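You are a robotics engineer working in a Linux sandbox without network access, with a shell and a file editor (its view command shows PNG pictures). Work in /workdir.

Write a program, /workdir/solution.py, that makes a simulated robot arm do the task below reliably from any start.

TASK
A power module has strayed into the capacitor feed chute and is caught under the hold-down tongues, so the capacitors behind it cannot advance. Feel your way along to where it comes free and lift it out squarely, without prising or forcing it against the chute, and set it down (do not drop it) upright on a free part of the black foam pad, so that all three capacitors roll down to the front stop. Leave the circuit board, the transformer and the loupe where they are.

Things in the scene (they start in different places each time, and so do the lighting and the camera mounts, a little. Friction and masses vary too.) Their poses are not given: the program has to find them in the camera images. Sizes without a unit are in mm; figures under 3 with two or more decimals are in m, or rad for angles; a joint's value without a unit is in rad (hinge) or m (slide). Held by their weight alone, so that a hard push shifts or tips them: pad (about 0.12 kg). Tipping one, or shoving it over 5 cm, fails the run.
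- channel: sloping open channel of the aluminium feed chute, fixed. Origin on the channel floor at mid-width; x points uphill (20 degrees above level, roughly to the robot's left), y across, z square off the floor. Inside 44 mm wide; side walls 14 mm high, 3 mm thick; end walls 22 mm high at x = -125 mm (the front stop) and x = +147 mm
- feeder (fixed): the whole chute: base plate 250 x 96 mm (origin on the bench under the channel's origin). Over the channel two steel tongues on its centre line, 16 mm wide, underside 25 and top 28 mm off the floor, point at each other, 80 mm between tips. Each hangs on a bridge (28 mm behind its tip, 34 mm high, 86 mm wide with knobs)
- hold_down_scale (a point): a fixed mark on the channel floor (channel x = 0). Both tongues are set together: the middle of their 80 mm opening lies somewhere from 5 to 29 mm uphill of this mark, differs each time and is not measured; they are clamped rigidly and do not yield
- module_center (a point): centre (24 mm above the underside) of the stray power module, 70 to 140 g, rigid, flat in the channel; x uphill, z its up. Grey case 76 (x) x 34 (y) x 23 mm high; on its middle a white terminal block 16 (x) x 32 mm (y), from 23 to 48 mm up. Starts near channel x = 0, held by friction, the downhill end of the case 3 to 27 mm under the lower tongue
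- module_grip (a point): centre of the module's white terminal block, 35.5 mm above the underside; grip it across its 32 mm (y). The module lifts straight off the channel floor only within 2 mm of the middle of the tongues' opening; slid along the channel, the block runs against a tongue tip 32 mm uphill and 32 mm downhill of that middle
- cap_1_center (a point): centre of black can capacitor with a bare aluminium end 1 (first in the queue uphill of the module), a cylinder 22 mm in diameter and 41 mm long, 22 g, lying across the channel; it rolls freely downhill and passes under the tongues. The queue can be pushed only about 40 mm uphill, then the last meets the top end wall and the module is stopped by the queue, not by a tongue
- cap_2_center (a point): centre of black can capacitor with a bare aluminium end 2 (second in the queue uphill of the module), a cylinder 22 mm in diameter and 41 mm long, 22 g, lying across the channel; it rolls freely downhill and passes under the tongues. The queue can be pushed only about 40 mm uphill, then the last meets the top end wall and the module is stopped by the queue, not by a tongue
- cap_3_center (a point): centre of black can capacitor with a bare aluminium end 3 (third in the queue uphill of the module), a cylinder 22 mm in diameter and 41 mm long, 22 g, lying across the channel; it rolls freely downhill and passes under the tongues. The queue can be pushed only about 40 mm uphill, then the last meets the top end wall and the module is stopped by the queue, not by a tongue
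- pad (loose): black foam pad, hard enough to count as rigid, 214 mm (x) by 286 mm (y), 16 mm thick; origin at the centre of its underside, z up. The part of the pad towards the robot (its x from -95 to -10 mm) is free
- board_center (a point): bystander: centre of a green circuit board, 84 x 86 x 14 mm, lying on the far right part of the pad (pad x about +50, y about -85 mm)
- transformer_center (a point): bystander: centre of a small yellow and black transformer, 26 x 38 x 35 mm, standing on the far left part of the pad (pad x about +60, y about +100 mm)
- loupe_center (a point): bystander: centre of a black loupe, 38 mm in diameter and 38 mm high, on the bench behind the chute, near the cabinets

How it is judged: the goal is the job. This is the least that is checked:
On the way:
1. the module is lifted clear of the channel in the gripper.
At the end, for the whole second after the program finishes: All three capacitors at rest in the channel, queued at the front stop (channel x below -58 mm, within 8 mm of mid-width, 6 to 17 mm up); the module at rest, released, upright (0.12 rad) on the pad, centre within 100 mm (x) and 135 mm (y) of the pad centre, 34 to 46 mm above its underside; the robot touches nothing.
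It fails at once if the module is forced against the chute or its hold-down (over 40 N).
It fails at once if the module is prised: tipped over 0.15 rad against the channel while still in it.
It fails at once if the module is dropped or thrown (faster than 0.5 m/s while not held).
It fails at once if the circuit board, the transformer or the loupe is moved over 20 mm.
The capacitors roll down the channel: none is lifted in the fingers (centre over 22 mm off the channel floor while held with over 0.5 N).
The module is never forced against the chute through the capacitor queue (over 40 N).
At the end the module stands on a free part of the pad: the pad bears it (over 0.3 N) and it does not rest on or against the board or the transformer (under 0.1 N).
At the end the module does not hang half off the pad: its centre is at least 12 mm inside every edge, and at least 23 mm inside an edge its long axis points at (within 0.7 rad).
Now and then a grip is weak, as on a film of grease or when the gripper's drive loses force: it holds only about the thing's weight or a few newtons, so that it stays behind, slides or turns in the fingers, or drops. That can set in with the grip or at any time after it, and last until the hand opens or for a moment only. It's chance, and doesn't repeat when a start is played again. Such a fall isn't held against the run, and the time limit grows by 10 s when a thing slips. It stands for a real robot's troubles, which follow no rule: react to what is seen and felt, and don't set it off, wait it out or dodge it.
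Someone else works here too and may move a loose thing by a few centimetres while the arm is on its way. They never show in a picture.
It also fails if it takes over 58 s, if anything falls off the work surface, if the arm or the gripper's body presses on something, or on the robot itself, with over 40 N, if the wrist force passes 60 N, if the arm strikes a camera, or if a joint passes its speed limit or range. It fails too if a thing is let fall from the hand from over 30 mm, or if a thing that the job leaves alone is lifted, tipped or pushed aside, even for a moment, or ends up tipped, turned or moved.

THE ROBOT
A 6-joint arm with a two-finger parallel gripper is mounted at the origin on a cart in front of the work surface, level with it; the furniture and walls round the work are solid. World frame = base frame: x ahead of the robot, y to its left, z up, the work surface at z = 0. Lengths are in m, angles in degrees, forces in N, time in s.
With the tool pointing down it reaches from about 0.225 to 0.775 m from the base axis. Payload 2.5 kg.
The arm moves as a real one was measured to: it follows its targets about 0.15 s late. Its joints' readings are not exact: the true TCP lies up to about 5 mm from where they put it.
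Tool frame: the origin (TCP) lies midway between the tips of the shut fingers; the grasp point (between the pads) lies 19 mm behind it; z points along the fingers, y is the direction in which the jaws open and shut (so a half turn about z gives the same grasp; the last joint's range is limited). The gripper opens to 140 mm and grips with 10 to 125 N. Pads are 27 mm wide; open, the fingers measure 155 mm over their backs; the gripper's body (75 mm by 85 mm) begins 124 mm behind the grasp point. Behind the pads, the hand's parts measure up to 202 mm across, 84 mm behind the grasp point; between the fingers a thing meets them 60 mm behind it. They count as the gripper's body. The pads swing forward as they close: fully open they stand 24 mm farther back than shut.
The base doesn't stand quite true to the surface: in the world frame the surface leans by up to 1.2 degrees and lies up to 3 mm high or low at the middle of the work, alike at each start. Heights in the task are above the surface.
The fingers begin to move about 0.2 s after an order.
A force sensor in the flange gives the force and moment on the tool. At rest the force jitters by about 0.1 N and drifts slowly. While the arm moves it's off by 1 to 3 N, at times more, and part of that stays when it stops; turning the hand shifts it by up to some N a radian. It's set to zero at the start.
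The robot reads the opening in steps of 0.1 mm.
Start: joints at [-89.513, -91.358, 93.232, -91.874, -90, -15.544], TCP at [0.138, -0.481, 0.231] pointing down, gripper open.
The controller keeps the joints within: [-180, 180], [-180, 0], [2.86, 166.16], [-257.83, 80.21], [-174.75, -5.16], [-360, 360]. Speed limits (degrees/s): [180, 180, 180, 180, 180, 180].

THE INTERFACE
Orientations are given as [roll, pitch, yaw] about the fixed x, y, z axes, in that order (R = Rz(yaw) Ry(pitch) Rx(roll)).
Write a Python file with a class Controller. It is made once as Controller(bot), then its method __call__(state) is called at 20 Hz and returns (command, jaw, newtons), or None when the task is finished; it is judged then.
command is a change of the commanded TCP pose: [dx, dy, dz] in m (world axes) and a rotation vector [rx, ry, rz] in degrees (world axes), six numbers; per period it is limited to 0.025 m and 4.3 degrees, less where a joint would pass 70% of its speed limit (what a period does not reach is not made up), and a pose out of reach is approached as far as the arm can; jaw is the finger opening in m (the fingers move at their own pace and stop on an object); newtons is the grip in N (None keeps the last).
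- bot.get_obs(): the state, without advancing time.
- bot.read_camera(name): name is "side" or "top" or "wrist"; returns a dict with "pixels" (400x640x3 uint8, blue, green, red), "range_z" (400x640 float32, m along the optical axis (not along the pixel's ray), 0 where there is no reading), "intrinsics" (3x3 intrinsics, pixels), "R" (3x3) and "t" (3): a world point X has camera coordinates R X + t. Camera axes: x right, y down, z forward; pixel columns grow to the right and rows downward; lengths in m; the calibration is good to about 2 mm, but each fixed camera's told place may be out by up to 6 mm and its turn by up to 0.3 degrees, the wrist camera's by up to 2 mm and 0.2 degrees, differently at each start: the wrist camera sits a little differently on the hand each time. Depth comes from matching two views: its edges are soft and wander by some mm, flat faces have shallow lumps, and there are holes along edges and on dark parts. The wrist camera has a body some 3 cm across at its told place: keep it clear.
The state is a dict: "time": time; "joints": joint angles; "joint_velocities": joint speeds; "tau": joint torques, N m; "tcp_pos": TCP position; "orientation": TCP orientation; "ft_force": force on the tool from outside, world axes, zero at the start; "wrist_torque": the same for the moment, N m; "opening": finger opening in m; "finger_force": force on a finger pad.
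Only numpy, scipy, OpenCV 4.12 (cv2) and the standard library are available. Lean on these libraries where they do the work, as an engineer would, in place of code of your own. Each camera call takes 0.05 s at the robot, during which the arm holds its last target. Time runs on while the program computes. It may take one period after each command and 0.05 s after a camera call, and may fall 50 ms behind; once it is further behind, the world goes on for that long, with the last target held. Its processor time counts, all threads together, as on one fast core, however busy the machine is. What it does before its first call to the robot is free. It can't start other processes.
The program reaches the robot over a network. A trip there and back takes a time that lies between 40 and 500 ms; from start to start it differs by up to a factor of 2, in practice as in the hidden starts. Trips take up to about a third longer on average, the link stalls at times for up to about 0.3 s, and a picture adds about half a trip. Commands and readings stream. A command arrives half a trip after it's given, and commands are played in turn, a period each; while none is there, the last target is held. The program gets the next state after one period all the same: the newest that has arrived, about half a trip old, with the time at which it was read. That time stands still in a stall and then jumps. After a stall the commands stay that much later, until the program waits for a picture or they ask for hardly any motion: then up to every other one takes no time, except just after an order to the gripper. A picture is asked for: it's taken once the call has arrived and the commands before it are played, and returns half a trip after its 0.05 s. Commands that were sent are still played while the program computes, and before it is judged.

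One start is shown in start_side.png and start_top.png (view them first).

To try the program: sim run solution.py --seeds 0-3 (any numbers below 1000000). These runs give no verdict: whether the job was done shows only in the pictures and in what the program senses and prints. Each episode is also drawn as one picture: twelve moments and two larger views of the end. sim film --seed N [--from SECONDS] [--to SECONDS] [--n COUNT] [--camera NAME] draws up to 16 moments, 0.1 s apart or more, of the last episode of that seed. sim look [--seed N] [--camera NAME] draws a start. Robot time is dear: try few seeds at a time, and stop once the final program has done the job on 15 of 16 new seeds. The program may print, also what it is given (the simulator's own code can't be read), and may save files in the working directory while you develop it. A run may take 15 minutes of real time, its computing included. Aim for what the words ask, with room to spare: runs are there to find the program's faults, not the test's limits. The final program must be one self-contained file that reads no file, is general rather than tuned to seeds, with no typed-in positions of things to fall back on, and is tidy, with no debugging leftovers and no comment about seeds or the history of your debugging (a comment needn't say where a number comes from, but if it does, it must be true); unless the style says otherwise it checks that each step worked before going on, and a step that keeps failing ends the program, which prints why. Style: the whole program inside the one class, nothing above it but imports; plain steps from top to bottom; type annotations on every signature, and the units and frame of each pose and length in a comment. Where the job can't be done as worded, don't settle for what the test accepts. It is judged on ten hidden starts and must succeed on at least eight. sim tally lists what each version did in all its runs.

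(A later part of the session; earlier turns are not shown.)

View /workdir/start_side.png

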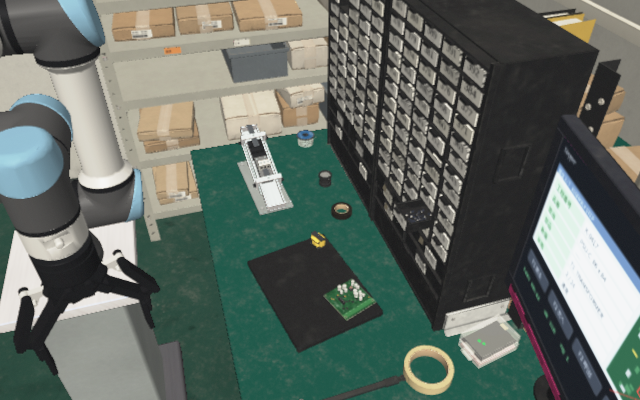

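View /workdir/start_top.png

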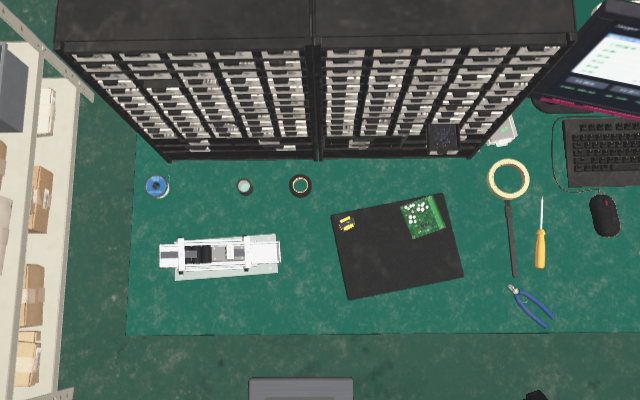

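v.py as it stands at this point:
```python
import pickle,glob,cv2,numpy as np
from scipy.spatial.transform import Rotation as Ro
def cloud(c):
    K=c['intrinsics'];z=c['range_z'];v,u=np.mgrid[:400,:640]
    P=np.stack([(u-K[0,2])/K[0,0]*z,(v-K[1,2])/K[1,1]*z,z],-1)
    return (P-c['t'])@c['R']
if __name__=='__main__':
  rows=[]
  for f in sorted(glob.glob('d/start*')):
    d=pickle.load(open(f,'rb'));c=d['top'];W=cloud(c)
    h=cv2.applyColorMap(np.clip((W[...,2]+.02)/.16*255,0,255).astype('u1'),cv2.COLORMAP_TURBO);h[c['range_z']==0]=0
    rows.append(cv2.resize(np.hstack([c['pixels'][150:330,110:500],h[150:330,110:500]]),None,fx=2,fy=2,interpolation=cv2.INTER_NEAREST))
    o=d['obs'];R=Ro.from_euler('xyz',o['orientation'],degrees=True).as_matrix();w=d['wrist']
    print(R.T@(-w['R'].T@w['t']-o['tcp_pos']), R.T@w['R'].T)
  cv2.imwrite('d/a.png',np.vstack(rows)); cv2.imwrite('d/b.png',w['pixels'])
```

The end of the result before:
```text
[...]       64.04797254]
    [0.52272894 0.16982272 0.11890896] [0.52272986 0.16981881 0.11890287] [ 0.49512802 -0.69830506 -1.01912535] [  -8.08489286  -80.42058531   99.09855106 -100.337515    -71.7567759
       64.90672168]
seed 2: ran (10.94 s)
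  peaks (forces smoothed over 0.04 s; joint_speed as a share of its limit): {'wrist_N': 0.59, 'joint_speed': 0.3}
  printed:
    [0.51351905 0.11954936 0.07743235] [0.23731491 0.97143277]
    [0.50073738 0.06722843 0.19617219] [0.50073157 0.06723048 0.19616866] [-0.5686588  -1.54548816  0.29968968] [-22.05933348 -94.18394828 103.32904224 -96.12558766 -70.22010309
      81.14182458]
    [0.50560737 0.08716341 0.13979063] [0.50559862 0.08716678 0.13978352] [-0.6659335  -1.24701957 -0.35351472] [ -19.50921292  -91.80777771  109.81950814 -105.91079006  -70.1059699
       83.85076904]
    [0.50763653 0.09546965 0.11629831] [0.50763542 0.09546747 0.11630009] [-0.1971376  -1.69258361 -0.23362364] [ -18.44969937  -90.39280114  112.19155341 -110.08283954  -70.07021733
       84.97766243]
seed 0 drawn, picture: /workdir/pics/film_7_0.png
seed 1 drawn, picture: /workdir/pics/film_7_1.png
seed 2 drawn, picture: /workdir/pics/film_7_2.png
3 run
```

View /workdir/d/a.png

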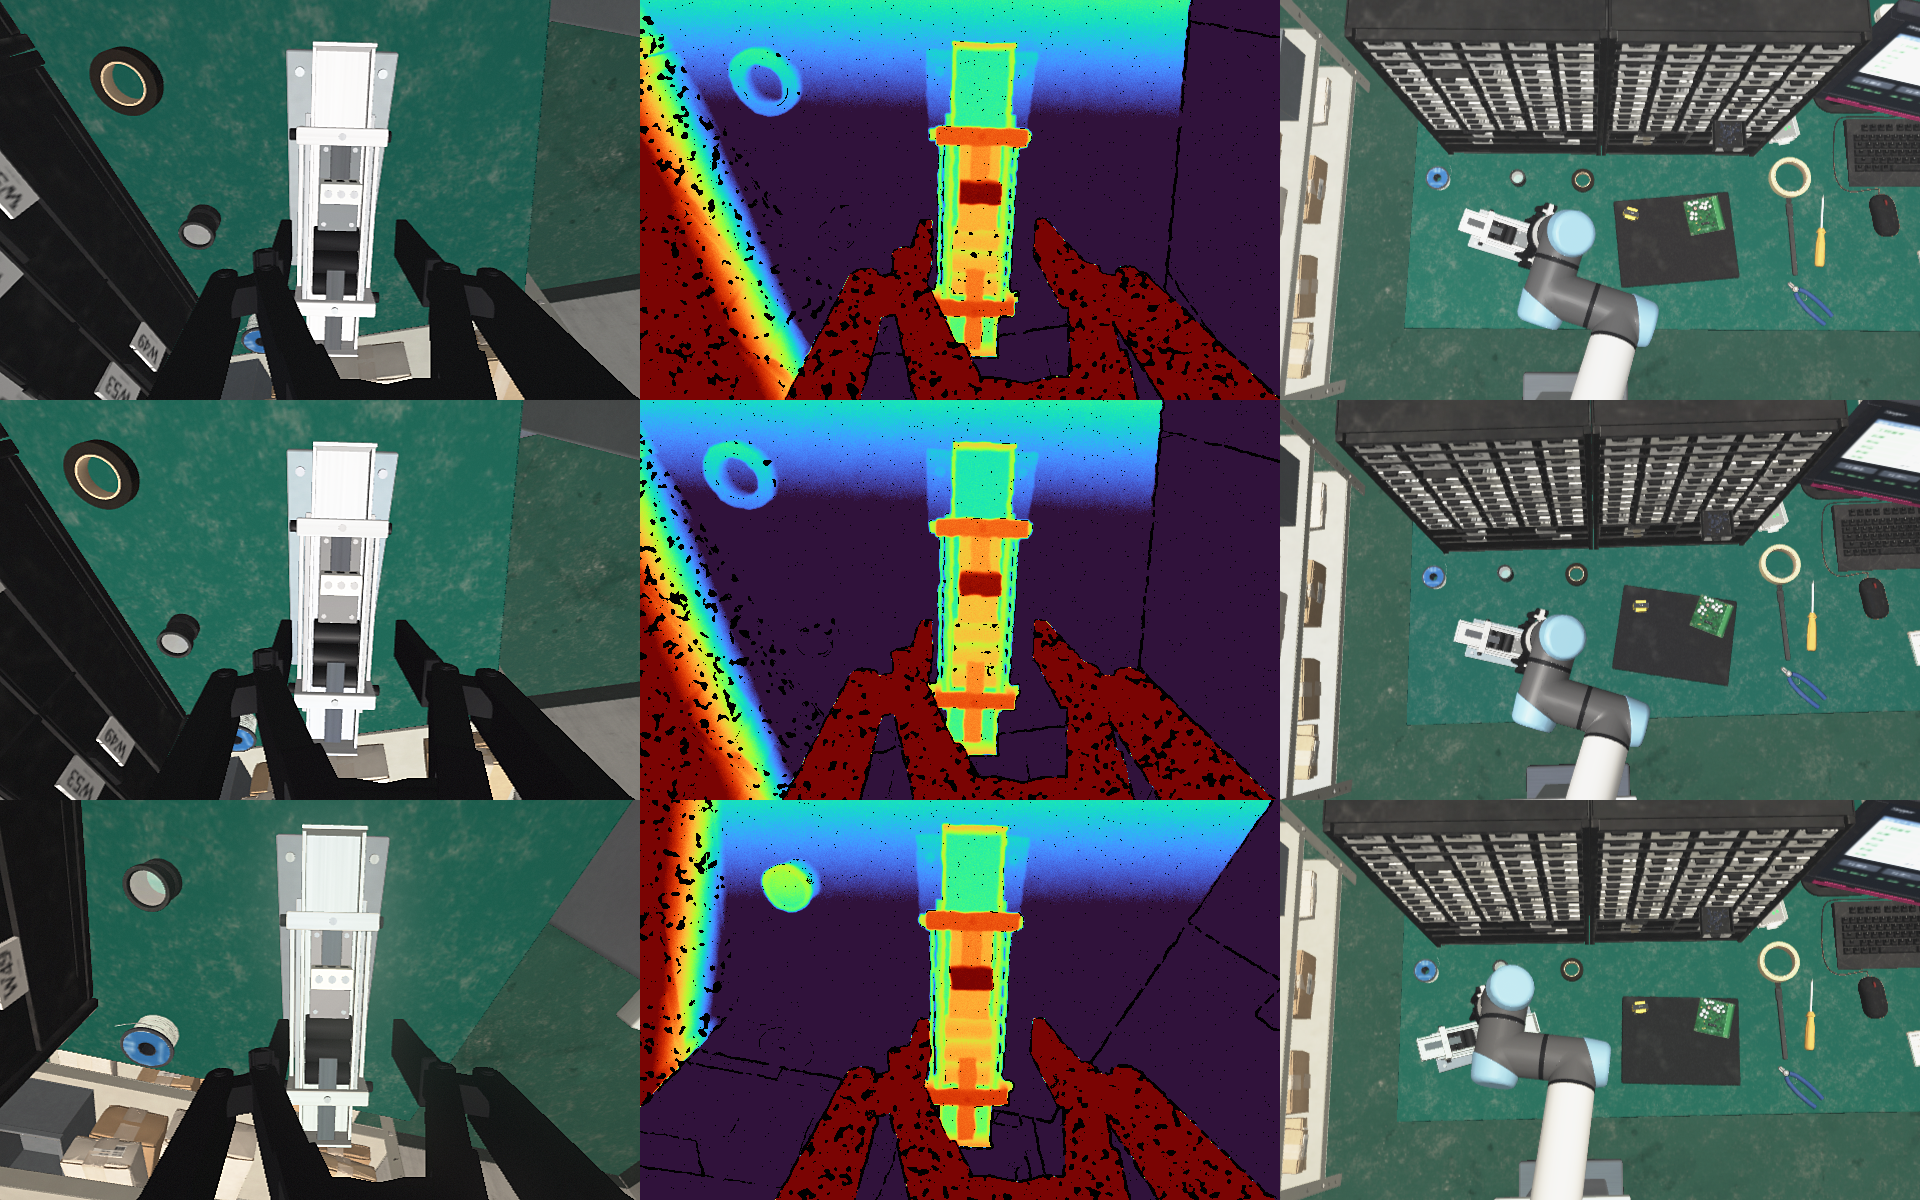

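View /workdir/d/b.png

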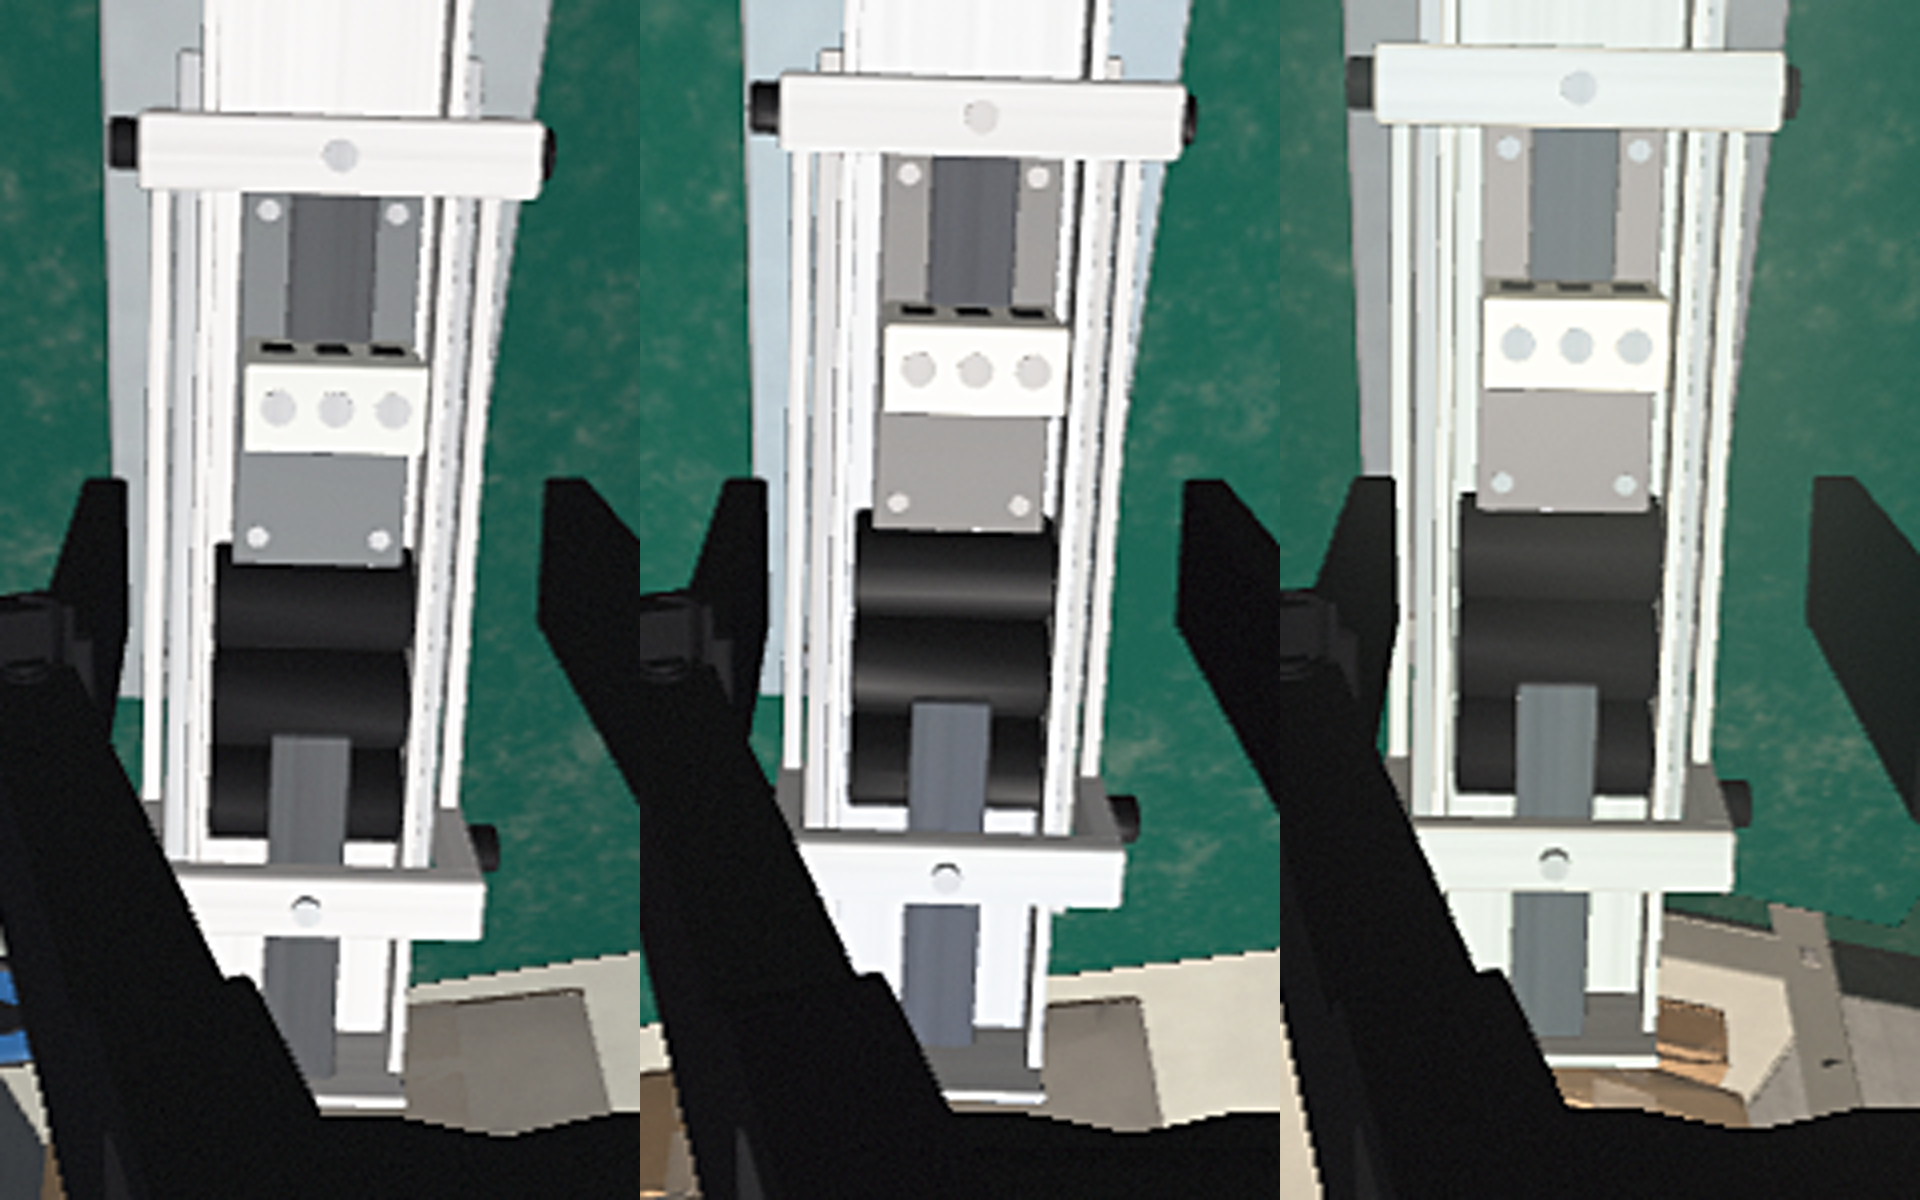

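```bash
cd /workdir; cat > v3.py <<'E'
from v import *
np.set_printoptions(precision=2,suppress=True,linewidth=200)
rows=[]
for f in sorted(glob.glob('d/hov*')):
  d=pickle.load(open(f,'rb'))
  for w in ['w0','w1','w2']:
    c=d[w];L=((cloud(c)-d['ctr'])@d['C'])[c['range_z']>0]*1000;col=c['pixels'][c['range_z']>0]
    fl=L[(abs(L[:,1])<15)&(L[:,0]>-125)&(L[:,0]<-90)]
    z0=np.median(fl[:,2]); L[:,2]-=z0
    out=[]
    for name,lo,hi,xa,xb in [('blk',42,54,-50,30),('b1',31,40,-100,-45),('b2',31,40,45,100)]:
        m=(L[:,2]>lo)&(L[:,2]<hi)&(L[:,0]>xa)&(L[:,0]<xb)&(abs(L[:,1])<30+15*(name!='blk'))&(col.min(1)>120)
        Q=L[m];out.append((name,np.percentile(Q[:,0],[2,98]),np.percentile(Q[:,1],[2,98]),np.median(Q[:,2]).round(2)))
    print(f,w,z0.round(2),*out)
    if w=='w1':
        im=np.zeros((330,1500,3),'u1')
        for k,m in enumerate([abs(L[:,1]-np.mean(out[0][2]))<5]):
            for p,q in zip(L[m],col[m]):
                cv2.circle(im,(int(750+p[0]*5),int(300-p[2]*5)),1,(255,255,255),-1)
        for x in range(-140,150,10): cv2.line(im,(750+x*5,0),(750+x*5,330),(0,60+100*(x%50==0),0))
        for z in range(0,60,10): cv2.line(im,(0,300-z*5),(1500,300-z*5),(0,90,0))
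        rows.append(im)
cv2.imwrite('d/a.png',np.vstack(rows))
E
python3 v3.py
```

View /workdir/d/a.png

View /workdir/pics/film_7_0.png

```text
d/hov_1068.pkl w0 -10.51 ('blk', array([-29.16, -13.13]), array([-14.09,  14.26]), np.float64(49.36)) ('b1', array([-69.91, -57.56]), array([-32.06,  35.37]), np.float64(34.73)) ('b2', array([55.12, 97.42]), array([-34.68,  30.41]), np.float64(36.76))
d/hov_1068.pkl w1 -10.44 ('blk', array([-29.52, -13.15]), array([-14.14,  15.42]), np.float64(49.33)) ('b1', array([-70.45, -57.34]), array([-31.94,  35.36]), np.float64(34.67)) ('b2', array([78.  , 93.57]), array([-31.92,  31.27]), np.float64(37.2))
d/hov_1068.pkl w2 -10.48 ('blk', array([-29.65, -13.15]), array([-14.43,  15.5 ]), np.float64(49.4)) ('b1', array([-70.66, -57.36]), array([-31.48,  35.51]), np.float64(34.77)) ('b2', array([78.77, 94.41]), array([-22.84,  31.98]), np.float64(37.33))
d/hov_1104.pkl w0 -12.27 ('blk', array([-35.71, -19.54]), array([-14.08,  16.28]), np.float64(49.33)) ('b1', array([-76.36, -64.13]), array([-31.11,  35.51]), np.float64(34.73)) ('b2', array([48.86, 97.29]), array([-34.65,  30.51]), np.float64(36.79))
d/hov_1104.pkl w1 -12.07 ('blk', array([-36.18, -19.82]), array([-14.13,  15.44]), np.float64(49.3)) ('b1', array([-77.2 , -64.21]), array([-31.92,  36.17]), np.float64(34.65)) ('b2', array([71.97, 86.79]), array([-33.88,  31.29]), np.float64(37.15))
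d/hov_1104.pkl w2 -12.1 ('blk', array([-35.9, -19.7]), array([-14.34,  16.04]), np.float64(49.4)) ('b1', array([-76.93, -64.32]), array([-31.45,  36.2 ]), np.float64(34.69)) ('b2', array([72.39, 87.35]), array([-26.82,  31.45]), np.float64(37.29))
d/hov_1846.pkl w0 -9.41 ('blk', array([-41.11, -25.11]), array([-21.59,   8.35]), np.float64(49.44)) ('b1', array([-81.89, -68.96]), array([-40.28,  27.51]), np.float64(34.66)) ('b2', array([47.53, 97.17]), array([-42.68,  23.76]), np.float64(36.99))
d/hov_1846.pkl w1 -9.4 ('blk', array([-41.37, -24.6 ]), array([-21.04,   8.59]), np.float64(49.46)) ('b1', array([-81.76, -68.92]), array([-39.39,  28.29]), np.float64(34.65)) ('b2', array([49.46, 82.92]), array([-38.71,  24.24]), np.float64(37.57))
d/hov_1846.pkl w2 -9.39 ('blk', array([-41.32, -24.68]), array([-21.45,   8.84]), np.float64(49.58)) ('b1', array([-82.38, -69.38]), array([-38.93,  27.94]), np.float64(34.65)) ('b2', array([66.76, 82.06]), array([-32.17,  24.97]), np.float64(37.6))
```

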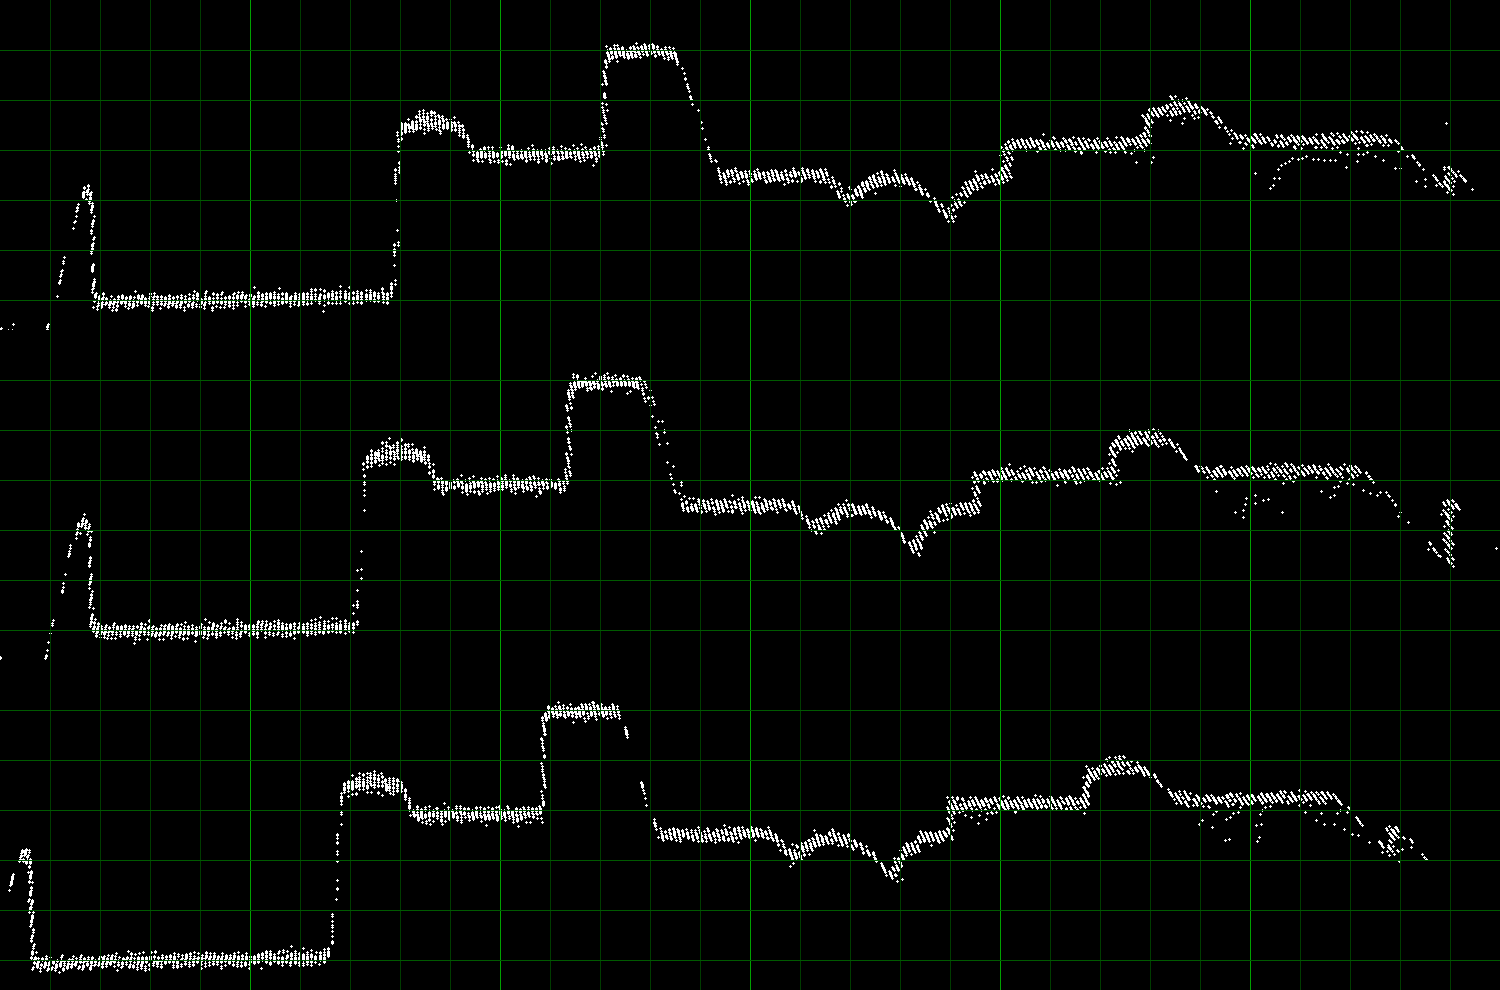

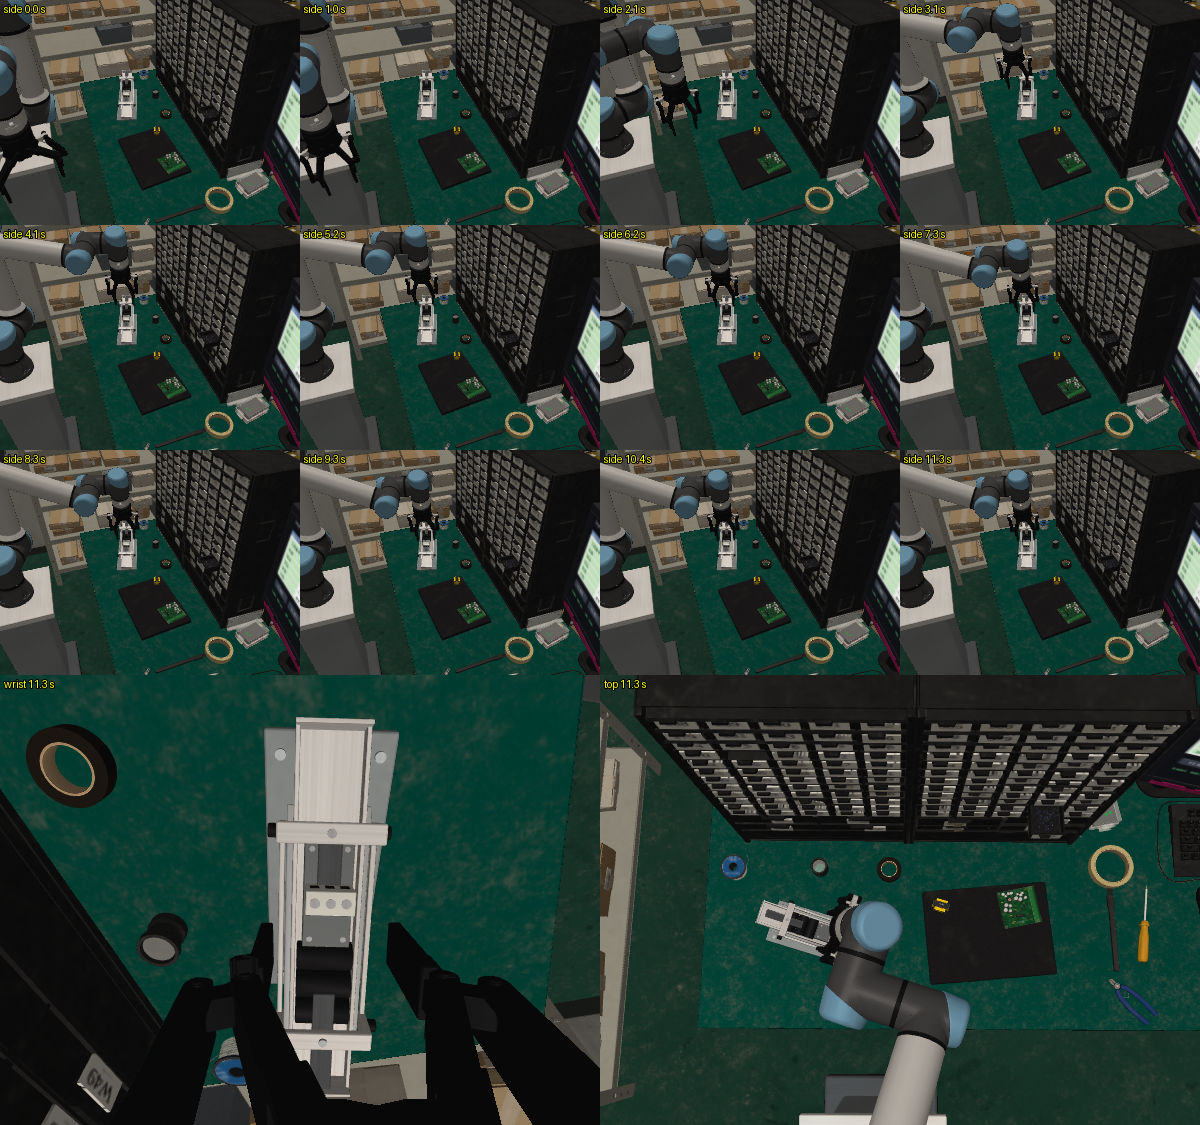

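```bash
cd /workdir; cat > solution.py <<'E'
from collections.abc import Generator
from typing import Any

import cv2
import numpy as np
from scipy.interpolate import PchipInterpolator
from scipy.optimize import least_squares
from scipy.spatial.transform import Rotation, Slerp


class Controller:
    """Frees the power module from the feed chute and stands it on the foam pad.

    Lengths are in m, angles in rad, forces in N and times in s. A pose is a 4x4 matrix, in the
    world frame unless its comment names another. The frames are:
      chute:  on the channel floor under the middle of the tongues' opening, x uphill, z off the floor
      module: the centre of its underside, x along the case, z through the terminal block
      pad:    the centre of its top face, x away from the robot, z up
      bench:  on the work surface, z up
    Steps that take time are generators which yield one command per control period.
    """

    Step = Generator[np.ndarray, None, Any]

    class Setback(Exception):
        """A step did not work, and the job can be taken up again from a fresh look."""

    PERIOD = 0.05  # s
    SLOPE = np.radians(20)  # rad, of the channel

    # Shapes as boxes: centre x, y, z and half sizes x, y, z, in m, each in its own frame.
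    MODULE = np.array([[0, 0, 11.5, 38, 17, 11.5],  # case
                       [0, 0, 35.5, 8, 16, 12.5]]) / 1000  # terminal block
    CHUTE = np.array([[0, 0, -2, 160, 25, 2],  # floor
                      [0, -23.5, 7, 160, 1.5, 7], [0, 23.5, 7, 160, 1.5, 7],  # side walls
                      [-61, 0, 26.5, 21, 8, 1.5], [78, 0, 26.5, 38, 8, 1.5],  # tongues
                      [-75, 0, 31, 7, 35, 3], [75, 0, 31, 7, 35, 3]]) / 1000  # bridges
    PAD_SIZE = np.array([0.214, 0.286])  # m, pad x and y
    PAD_THICKNESS = 0.016  # m
    TONGUE_STOP = 0.032  # m, chute x from the free place to where the block meets a tongue

    GRIP_HEIGHT = 0.026  # m, module z of the TCP: the fingertips stay just above the case
    GRIP_FORCE = 40.0  # N
    JAW_READY = 0.060  # m, opening round the block
    JAW_WIDE = 0.140  # m, opening that keeps the fingers out of the wrist picture

    def __init__(self, bot: Any) -> None:
        cv2.setNumThreads(1)
        self.bot = bot
        self.state = bot.get_obs()
        self.target = self.tcp()  # commanded TCP pose
        self.jaw = self.JAW_WIDE  # m, commanded opening
        self.chute = np.eye(4)
        self.bench = np.eye(4)
        self.pad = np.eye(4)
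        self.steps = self.job()

    def __call__(self, state: dict) -> tuple[np.ndarray, float, float] | None:
        self.state = state
        try:
            return next(self.steps), self.jaw, self.GRIP_FORCE
        except StopIteration:
            print("Done.")
        except (RuntimeError, self.Setback) as reason:
            print(f"Stopped: {reason}")
        return None

    def job(self) -> Step:
        top = self.bot.read_camera("top")
        rough = self.rough_chute(top)
        yield from self.move([rough @ self.pose([0, 0, 0.06], [0, np.pi, 0])], 2.6)
        view = yield from self.look()
        self.bench = self.fit_bench(view)
        self.chute = self.fit_chute(view, rough)
        module = self.module_in_channel(view)
        print('mod', self.show(np.linalg.inv(self.chute) @ module))
        hold = self.pose([0, 0, self.GRIP_HEIGHT], [0, np.pi, 0])
        x, y = (np.linalg.inv(self.chute) @ module)[:2, 3]
        grip = self.chute @ self.pose([x, y, 0]) @ hold
        self.jaw = self.JAW_READY
        yield from self.move([grip @ self.pose([0, 0, -0.035])], 0.7)
        yield from self.move([grip], 0.8)
        yield from self.settle()
        self.tag = 'close'
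        self.jaw = 0
        yield from self.wait(1.2)
        yield from self.look()
        self.tag = 'up'
        yield from self.move([grip @ self.pose([0, 0, -0.0008])], 0.3)
        yield from self.wait(.5)
        self.tag = 'feel'
        f0 = self.state['ft_force']
        for i in range(200):
            yield self.command(self.target @ self.pose([0.00015, 0, 0]))
            if (self.state['ft_force'] - f0) @ self.chute[:3, 0] > 5:
                break
        yield from self.wait(.6)
        yield from self.look()
        self.tag = 'slide'
        yield from self.move([grip @ self.pose([x, 0, -0.0008])], 1.5)
        yield from self.look()
        self.tag = 'lift'
        yield from self.move([self.target @ self.pose([0, 0, -0.005])], 1.0)
        yield from self.move([self.target @ self.pose([0, 0, -0.042])], 1.0)
        yield from self.look()
        self.tag = 'carry'
        self.pad = self.fit_pad(self.bot.read_camera("top"))
        spot = self.pad @ self.pose([-0.05, 0.03, 0], [0, 0, np.pi / 2])
        yield from self.move([self.target @ self.pose([0.17, 0, 0]), spot @ self.pose([0, 0, .02]) @ hold], 2.2)
        yield from self.look()
        self.tag = 'place'
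        f0 = self.state['ft_force']
        for i in range(100):
            yield self.command(self.target @ self.pose([0, 0, 0.0004]))
            if (self.state['ft_force'] - f0)[2] > 3:
                break
        yield from self.wait(.6)
        self.jaw = self.JAW_READY
        yield from self.wait(.8)
        yield from self.move([self.target @ self.pose([0, 0, -0.08])], 1.0)
        yield from self.look()

    def show(self, p):
        return (p[:3, 3] * 1000).round(1), Rotation.from_matrix(p[:3, :3]).as_euler('xyz', degrees=True).round(1)

    # ------------------------------------------------------------------ moving

    def command(self, pose: np.ndarray) -> np.ndarray:
        """The command that takes the commanded TCP to `pose`."""
        turn = Rotation.from_matrix(pose[:3, :3] @ self.target[:3, :3].T).as_rotvec(degrees=True)
        change = np.r_[pose[:3, 3] - self.target[:3, 3], turn]
        self.target = pose
        return change

    def wait(self, seconds: float) -> Step:
        for _ in range(round(seconds / self.PERIOD)):
            yield np.zeros(6)

    def settle(self) -> Step:
        for _ in range(30):
            if np.linalg.norm(self.state["tcp_pos"] - self.target[:3, 3]) < 0.0003:
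                return
            yield np.zeros(6)

    def move(self, poses: list[np.ndarray], seconds: float) -> Step:
        keys = np.array([self.target, *poses])
        lengths = np.linalg.norm(np.diff(keys[:, :3, 3], axis=0), axis=1) + 1e-6
        knots = np.r_[0, np.cumsum(lengths)]
        place, turn = PchipInterpolator(knots, keys[:, :3, 3]), Slerp(knots, Rotation.from_matrix(keys[:, :3, :3]))
        for phase in np.linspace(0, np.pi, round(seconds / self.PERIOD) + 1)[1:]:
            along = knots[-1] * (1 - np.cos(phase)) / 2
            yield self.command(self.pose(place(along), turn(along).as_rotvec()))

    def look(self) -> Step:
        yield from self.settle()
        return self.bot.read_camera("wrist")

    # ------------------------------------------------------------------ seeing

    def rough_chute(self, view: dict) -> np.ndarray:
        points, colours = self.cloud(view)
        bench = self.fit_bench(view)
        height = self.into(bench, points)[:, 2]
        bright = (colours.min(axis=1) > 140) & (height > 0.02) & (height < 0.15) & (np.linalg.norm(points[:, :2], axis=1) < 0.75)
        for group in self.clusters(points[bright], 0.008):
            centre = group.mean(axis=0)
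            axis = np.linalg.svd(group - centre, full_matrices=False)[2][0]
            axis *= np.sign(axis[2])
            if 0.22 < np.ptp(group @ axis) < 0.34 and abs(np.arcsin(axis[2]) - self.SLOPE) < 0.15:
                return self.pose(centre, [0, 0, np.arctan2(axis[1], axis[0])]) @ self.pose([0, 0, 0], [0, -self.SLOPE, 0])
        raise RuntimeError("the chute is not in the top picture")

    def fit_bench(self, view: dict) -> np.ndarray:
        points, colours = self.cloud(view, 4)
        points = points[self.green(colours) & (np.abs(points[:, 2]) < 0.025)]
        for limit in (0.008, 0.004, 0.003):
            centre = points.mean(axis=0)
            normal = np.linalg.svd(points - centre, full_matrices=False)[2][2]
            points = points[np.abs((points - centre) @ normal) < limit]
        return self.pose(centre, np.cross([0, 0, 1], normal * np.sign(normal[2])))

    def fit_chute(self, view: dict, rough: np.ndarray) -> np.ndarray:
        points, colours = self.cloud(view)
        local = self.into(rough, points)
        near = (np.abs(local - [0, 0, 0.01]) < [0.125, 0.05, 0.04]).all(axis=1) & ~self.green(colours)
        points, local = points[near], local[near]
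        block = local[local[:, 2] > np.percentile(local[:, 2], 99.5) - 0.004].mean(axis=0)
        guesses = [rough @ self.pose(block + [x, 0, -0.048]) for x in np.arange(-0.006, 0.04, 0.003)]
        chute = max(guesses, key=lambda pose: self.support(self.CHUTE, pose, points[::8], 0.002).sum())
        for reach in (0.005, 0.002):
            local = self.into(chute, points)
            wanted = self.support(self.CHUTE, chute, points, reach) & ((local[:, 2] > 0.026) | (np.abs(local[:, 0]) > 0.085))
            chute = self.fit(self.CHUTE, chute, points[wanted])
        return chute

    def module_in_channel(self, view: dict) -> np.ndarray:
        points, colours = self.cloud(view)
        local = self.into(self.chute, points)
        block = (np.abs(local - [0, 0, 0.048]) < [0.045, 0.024, 0.004]).all(axis=1)
        module = self.chute @ self.pose([*local[block, :2].mean(axis=0), 0])
        free = ~self.support(self.CHUTE, self.chute, points, 0.002) & (colours.max(axis=1) > 60)
        return self.fit(self.MODULE, module, points[free & self.support(self.MODULE, module, points, 0.003)])

    def fit_pad(self, view: dict) -> np.ndarray:
        points, colours = self.cloud(view, 2)
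        height = self.into(self.fit_bench(view), points)[:, 2]
        dark = (colours.max(axis=1) < 110) & ~self.green(colours) & (np.abs(height - self.PAD_THICKNESS) < 0.007)
        group = self.clusters(points[dark], 0.008)[0]
        centre, size, angle = cv2.minAreaRect(group[:, :2].astype(np.float32))
        print('pad', centre, size, angle)
        yaw = (np.radians(angle) + np.pi / 4) % (np.pi / 2) - np.pi / 4
        x, y, _ = self.into(self.bench, np.array([*centre, 0]))
        return self.bench @ self.pose([x, y, self.PAD_THICKNESS], [0, 0, yaw])

    # ------------------------------------------------------------------ geometry

    def tcp(self) -> np.ndarray:
        """The measured TCP pose."""
        turn = Rotation.from_euler("xyz", self.state["orientation"], degrees=True)
        return self.pose(self.state["tcp_pos"], turn.as_rotvec())

    @staticmethod
    def pose(position: Any, turn: Any = (0, 0, 0)) -> np.ndarray:
        """A pose from a position (m) and a rotation vector (rad)."""
        pose = np.eye(4)
        pose[:3, :3] = cv2.Rodrigues(np.array(turn, float))[0]
        pose[:3, 3] = position
        return pose

    @staticmethod
    def into(frame: np.ndarray, points: np.ndarray) -> np.ndarray:
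        """World points (m) in the coordinates of the pose `frame`."""
        return (points - frame[:3, 3]) @ frame[:3, :3]

    @staticmethod
    def cloud(view: dict, stride: int = 1) -> tuple[np.ndarray, np.ndarray]:
        """A picture's world points (m) and their colours (blue, green, red)."""
        rows, columns = (stride * index for index in np.nonzero(view["range_z"][::stride, ::stride]))
        rays = np.c_[columns, rows, np.ones(len(rows))] @ np.linalg.inv(view["intrinsics"]).T
        points = (rays * view["range_z"][rows, columns, None] - view["t"]) @ view["R"]
        return points, view["pixels"][rows, columns].astype(int)

    @staticmethod
    def green(colours: np.ndarray) -> np.ndarray:
        return colours[:, 1] > 1.2 * colours[:, 2] + 10

    @staticmethod
    def clusters(points: np.ndarray, cell: float) -> list[np.ndarray]:
        """World points in groups that touch on a level grid of `cell` m, the largest first."""
        if len(points) == 0:
            return []
        index = ((points[:, :2] - points[:, :2].min(axis=0)) / cell).astype(int)
        grid = np.zeros(index.max(axis=0) + 1, np.uint8)
        grid[tuple(index.T)] = 1
        labels = cv2.connectedComponents(grid)[1][tuple(index.T)]
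        return sorted((points[labels == label] for label in np.unique(labels)), key=len, reverse=True)

    def distance(self, boxes: np.ndarray, pose: np.ndarray, points: np.ndarray) -> np.ndarray:
        """Signed distance (m) of world points from the shape `boxes` at `pose`."""
        beyond = np.abs(self.into(pose, points).T[:, None] - boxes.T[:3, :, None]) - boxes.T[3:, :, None]
        return (np.linalg.norm(np.maximum(beyond, 0), axis=0) + np.minimum(beyond.max(axis=0), 0)).min(axis=0)

    def support(self, boxes: np.ndarray, pose: np.ndarray, points: np.ndarray, reach: float) -> np.ndarray:
        return np.abs(self.distance(boxes, pose, points)) < reach

    def fit(self, boxes: np.ndarray, pose: np.ndarray, points: np.ndarray) -> np.ndarray:
        points = points[::len(points) // 2500 + 1]
        result = least_squares(lambda v: self.distance(boxes, pose @ self.pose(v[:3], v[3:]), points), np.zeros(6),
                               loss="soft_l1", f_scale=0.0007, x_scale=[0.001] * 3 + [0.02] * 3, ftol=1e-4, max_nfev=25)
        return pose @ self.pose(result.x[:3], result.x[3:])
E
cat > t1.py <<'E'
from v import *
import time
from solution import Controller as C
c=C.__new__(C)
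for f in sorted(glob.glob('d/hov*')):
  d=pickle.load(open(f,'rb'))
  t=time.process_time(); r=c.rough_chute(d['top']); print('rough',c.show(r),time.process_time()-t)
  for w in ['w0','w1','w2']:
    t=time.process_time();c.bench=c.fit_bench(d[w]);c.chute=c.fit_chute(d[w],r);t1=time.process_time();m=c.module_in_channel(d[w])
    print(c.show(c.chute),c.show(np.linalg.inv(c.chute)@m),c.show(c.bench),round(t1-t,2),round(time.process_time()-t1,2))
  c.fit_pad(d['top']);c.fit_pad(d['top2'])
E
python3 t1.py; OPENBLAS_NUM_THREADS=1 python3 t1.py | head -4
```

```text
rough (array([540.7, 116. ,  76.8]), array([  0. , -20. ,  73.8])) 0.15298037999999992
(array([542.1, 120.5,  69.6]), array([  0.8, -21. ,  72.1])) (array([-32.4,   0.1,  -0.1]), array([-0.4,  0. , -0. ])) (array([544. ,  56.2,   6.9]), array([1.2, 0.3, 0. ])) 0.63 0.99
(array([541.8, 120.4,  69.5]), array([  0.7, -21. ,  72.1])) (array([-32.4,   0.3,  -0. ]), array([-0.1,  0.2,  0. ])) (array([543.1,  58.8,   6.9]), array([1.2, 0.3, 0. ])) 0.68 0.9
(array([541.4, 120.4,  69.5]), array([  0.6, -21. ,  72.1])) (array([-32.5,  -0.1,   0. ]), array([-0.4,  0. , -0.1])) (array([541.6,  61. ,   6.9]), array([1.2, 0.3, 0. ])) 0.72 1.03
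pad (0.5493113398551941, -0.25618308782577515) (0.20946764945983887, 0.2830665409564972) 5.322689533233643
pad (0.5493364930152893, -0.25624001026153564) (0.20944203436374664, 0.2822822630405426) 5.111795425415039
rough (array([515.2, 124. ,  81.4]), array([  0. , -20. ,  76.1])) 0.29434383699999955
(array([513.5, 118.9,  66.5]), array([  1. , -21. ,  74.4])) (array([-32.8,   0.2,   0. ]), array([-0.3,  0.2,  0.5])) (array([548.7,  54.6,   5.5]), array([1.2, 0.6, 0. ])) 0.72 0.99
(array([513. , 118.5,  66.3]), array([  0.9, -21. ,  74.4])) (array([-32.6,   0. ,  -0. ]), array([0.1, 0.2, 0.6])) (array([548.3,  57.8,   5.5]), array([1.2, 0.6, 0. ])) 0.79 1.05
(array([513. , 118.5,  66.3]), array([  1.1, -21. ,  74.4])) (array([-32.5,  -0. ,  -0. ]), array([-0.3,  0. ,  0.2])) (array([547.6,  60.9,   5.6]), array([1.2, 0.6, 0. ])) 0.57 1.14
pad (0.5355355739593506, -0.26723694801330566) (0.2819839119911194, 0.2099228948354721) 79.85005187988281
pad (0.5367373824119568, -0.2674424350261688) (0.28203538060188293, 0.21035480499267578) 79.86973571777344
rough (array([515.5, 197.6,  82.5]), array([  0. , -20. , 105.2])) 0.33094390199999957
(array([524.9, 189.6,  70.2]), array([ 1.000e-01, -2.120e+01,  1.044e+02])) (array([-32.5,  -0. ,  -0. ]), array([-0.1,  0.1, -0.2])) (array([546.5, 135.8,   7.4]), array([1.1, 0.5, 0. ])) 0.63 1.08
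(array([524.9, 189.1,  70. ]), array([ 1.000e-01, -2.120e+01,  1.043e+02])) (array([-32.5,   0.1,   0.1]), array([-0.1,  0.1, -0.1])) (array([546.9, 143.1,   7.6]), array([1.1, 0.5, 0. ])) 0.72 0.97
(array([525., 189.,  70.]), array([  0.2, -21.2, 104.1])) (array([-32.4,   0.3,   0.1]), array([0.1, 0. , 0.1])) (array([547.4, 146.6,   7.6]), array([1.1, 0.5, 0. ])) 0.68 1.05
pad (0.5064458847045898, -0.28209245204925537) (0.2814488112926483, 0.20561383664608002) 87.59217834472656
pad (0.5071433782577515, -0.2815926671028137) (0.2799924314022064, 0.20627669990062714) 87.77320098876953
rough (array([540.7, 116. ,  76.8]), array([  0. , -20. ,  73.8])) 0.042775564000000044
(array([542.1, 120.5,  69.6]), array([  0.8, -21. ,  72.1])) (array([-32.4,   0.1,  -0.1]), array([-0.4,  0. , -0. ])) (array([544. ,  56.2,   6.9]), array([1.2, 0.3, 0. ])) 0.19 0.22
(array([541.8, 120.4,  69.5]), array([  0.7, -21. ,  72.1])) (array([-32.4,   0.3,  -0. ]), array([-0.1,  0.2,  0. ])) (array([543.1,  58.8,   6.9]), array([1.2, 0.3, 0. ])) 0.17 0.22
(array([541.4, 120.4,  69.5]), array([  0.6, -21. ,  72.1])) (array([-32.5,  -0.1,   0. ]), array([-0.4,  0. , -0.1])) (array([541.6,  61. ,   6.9]), array([1.2, 0.3, 0. ])) 0.19 0.3
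```

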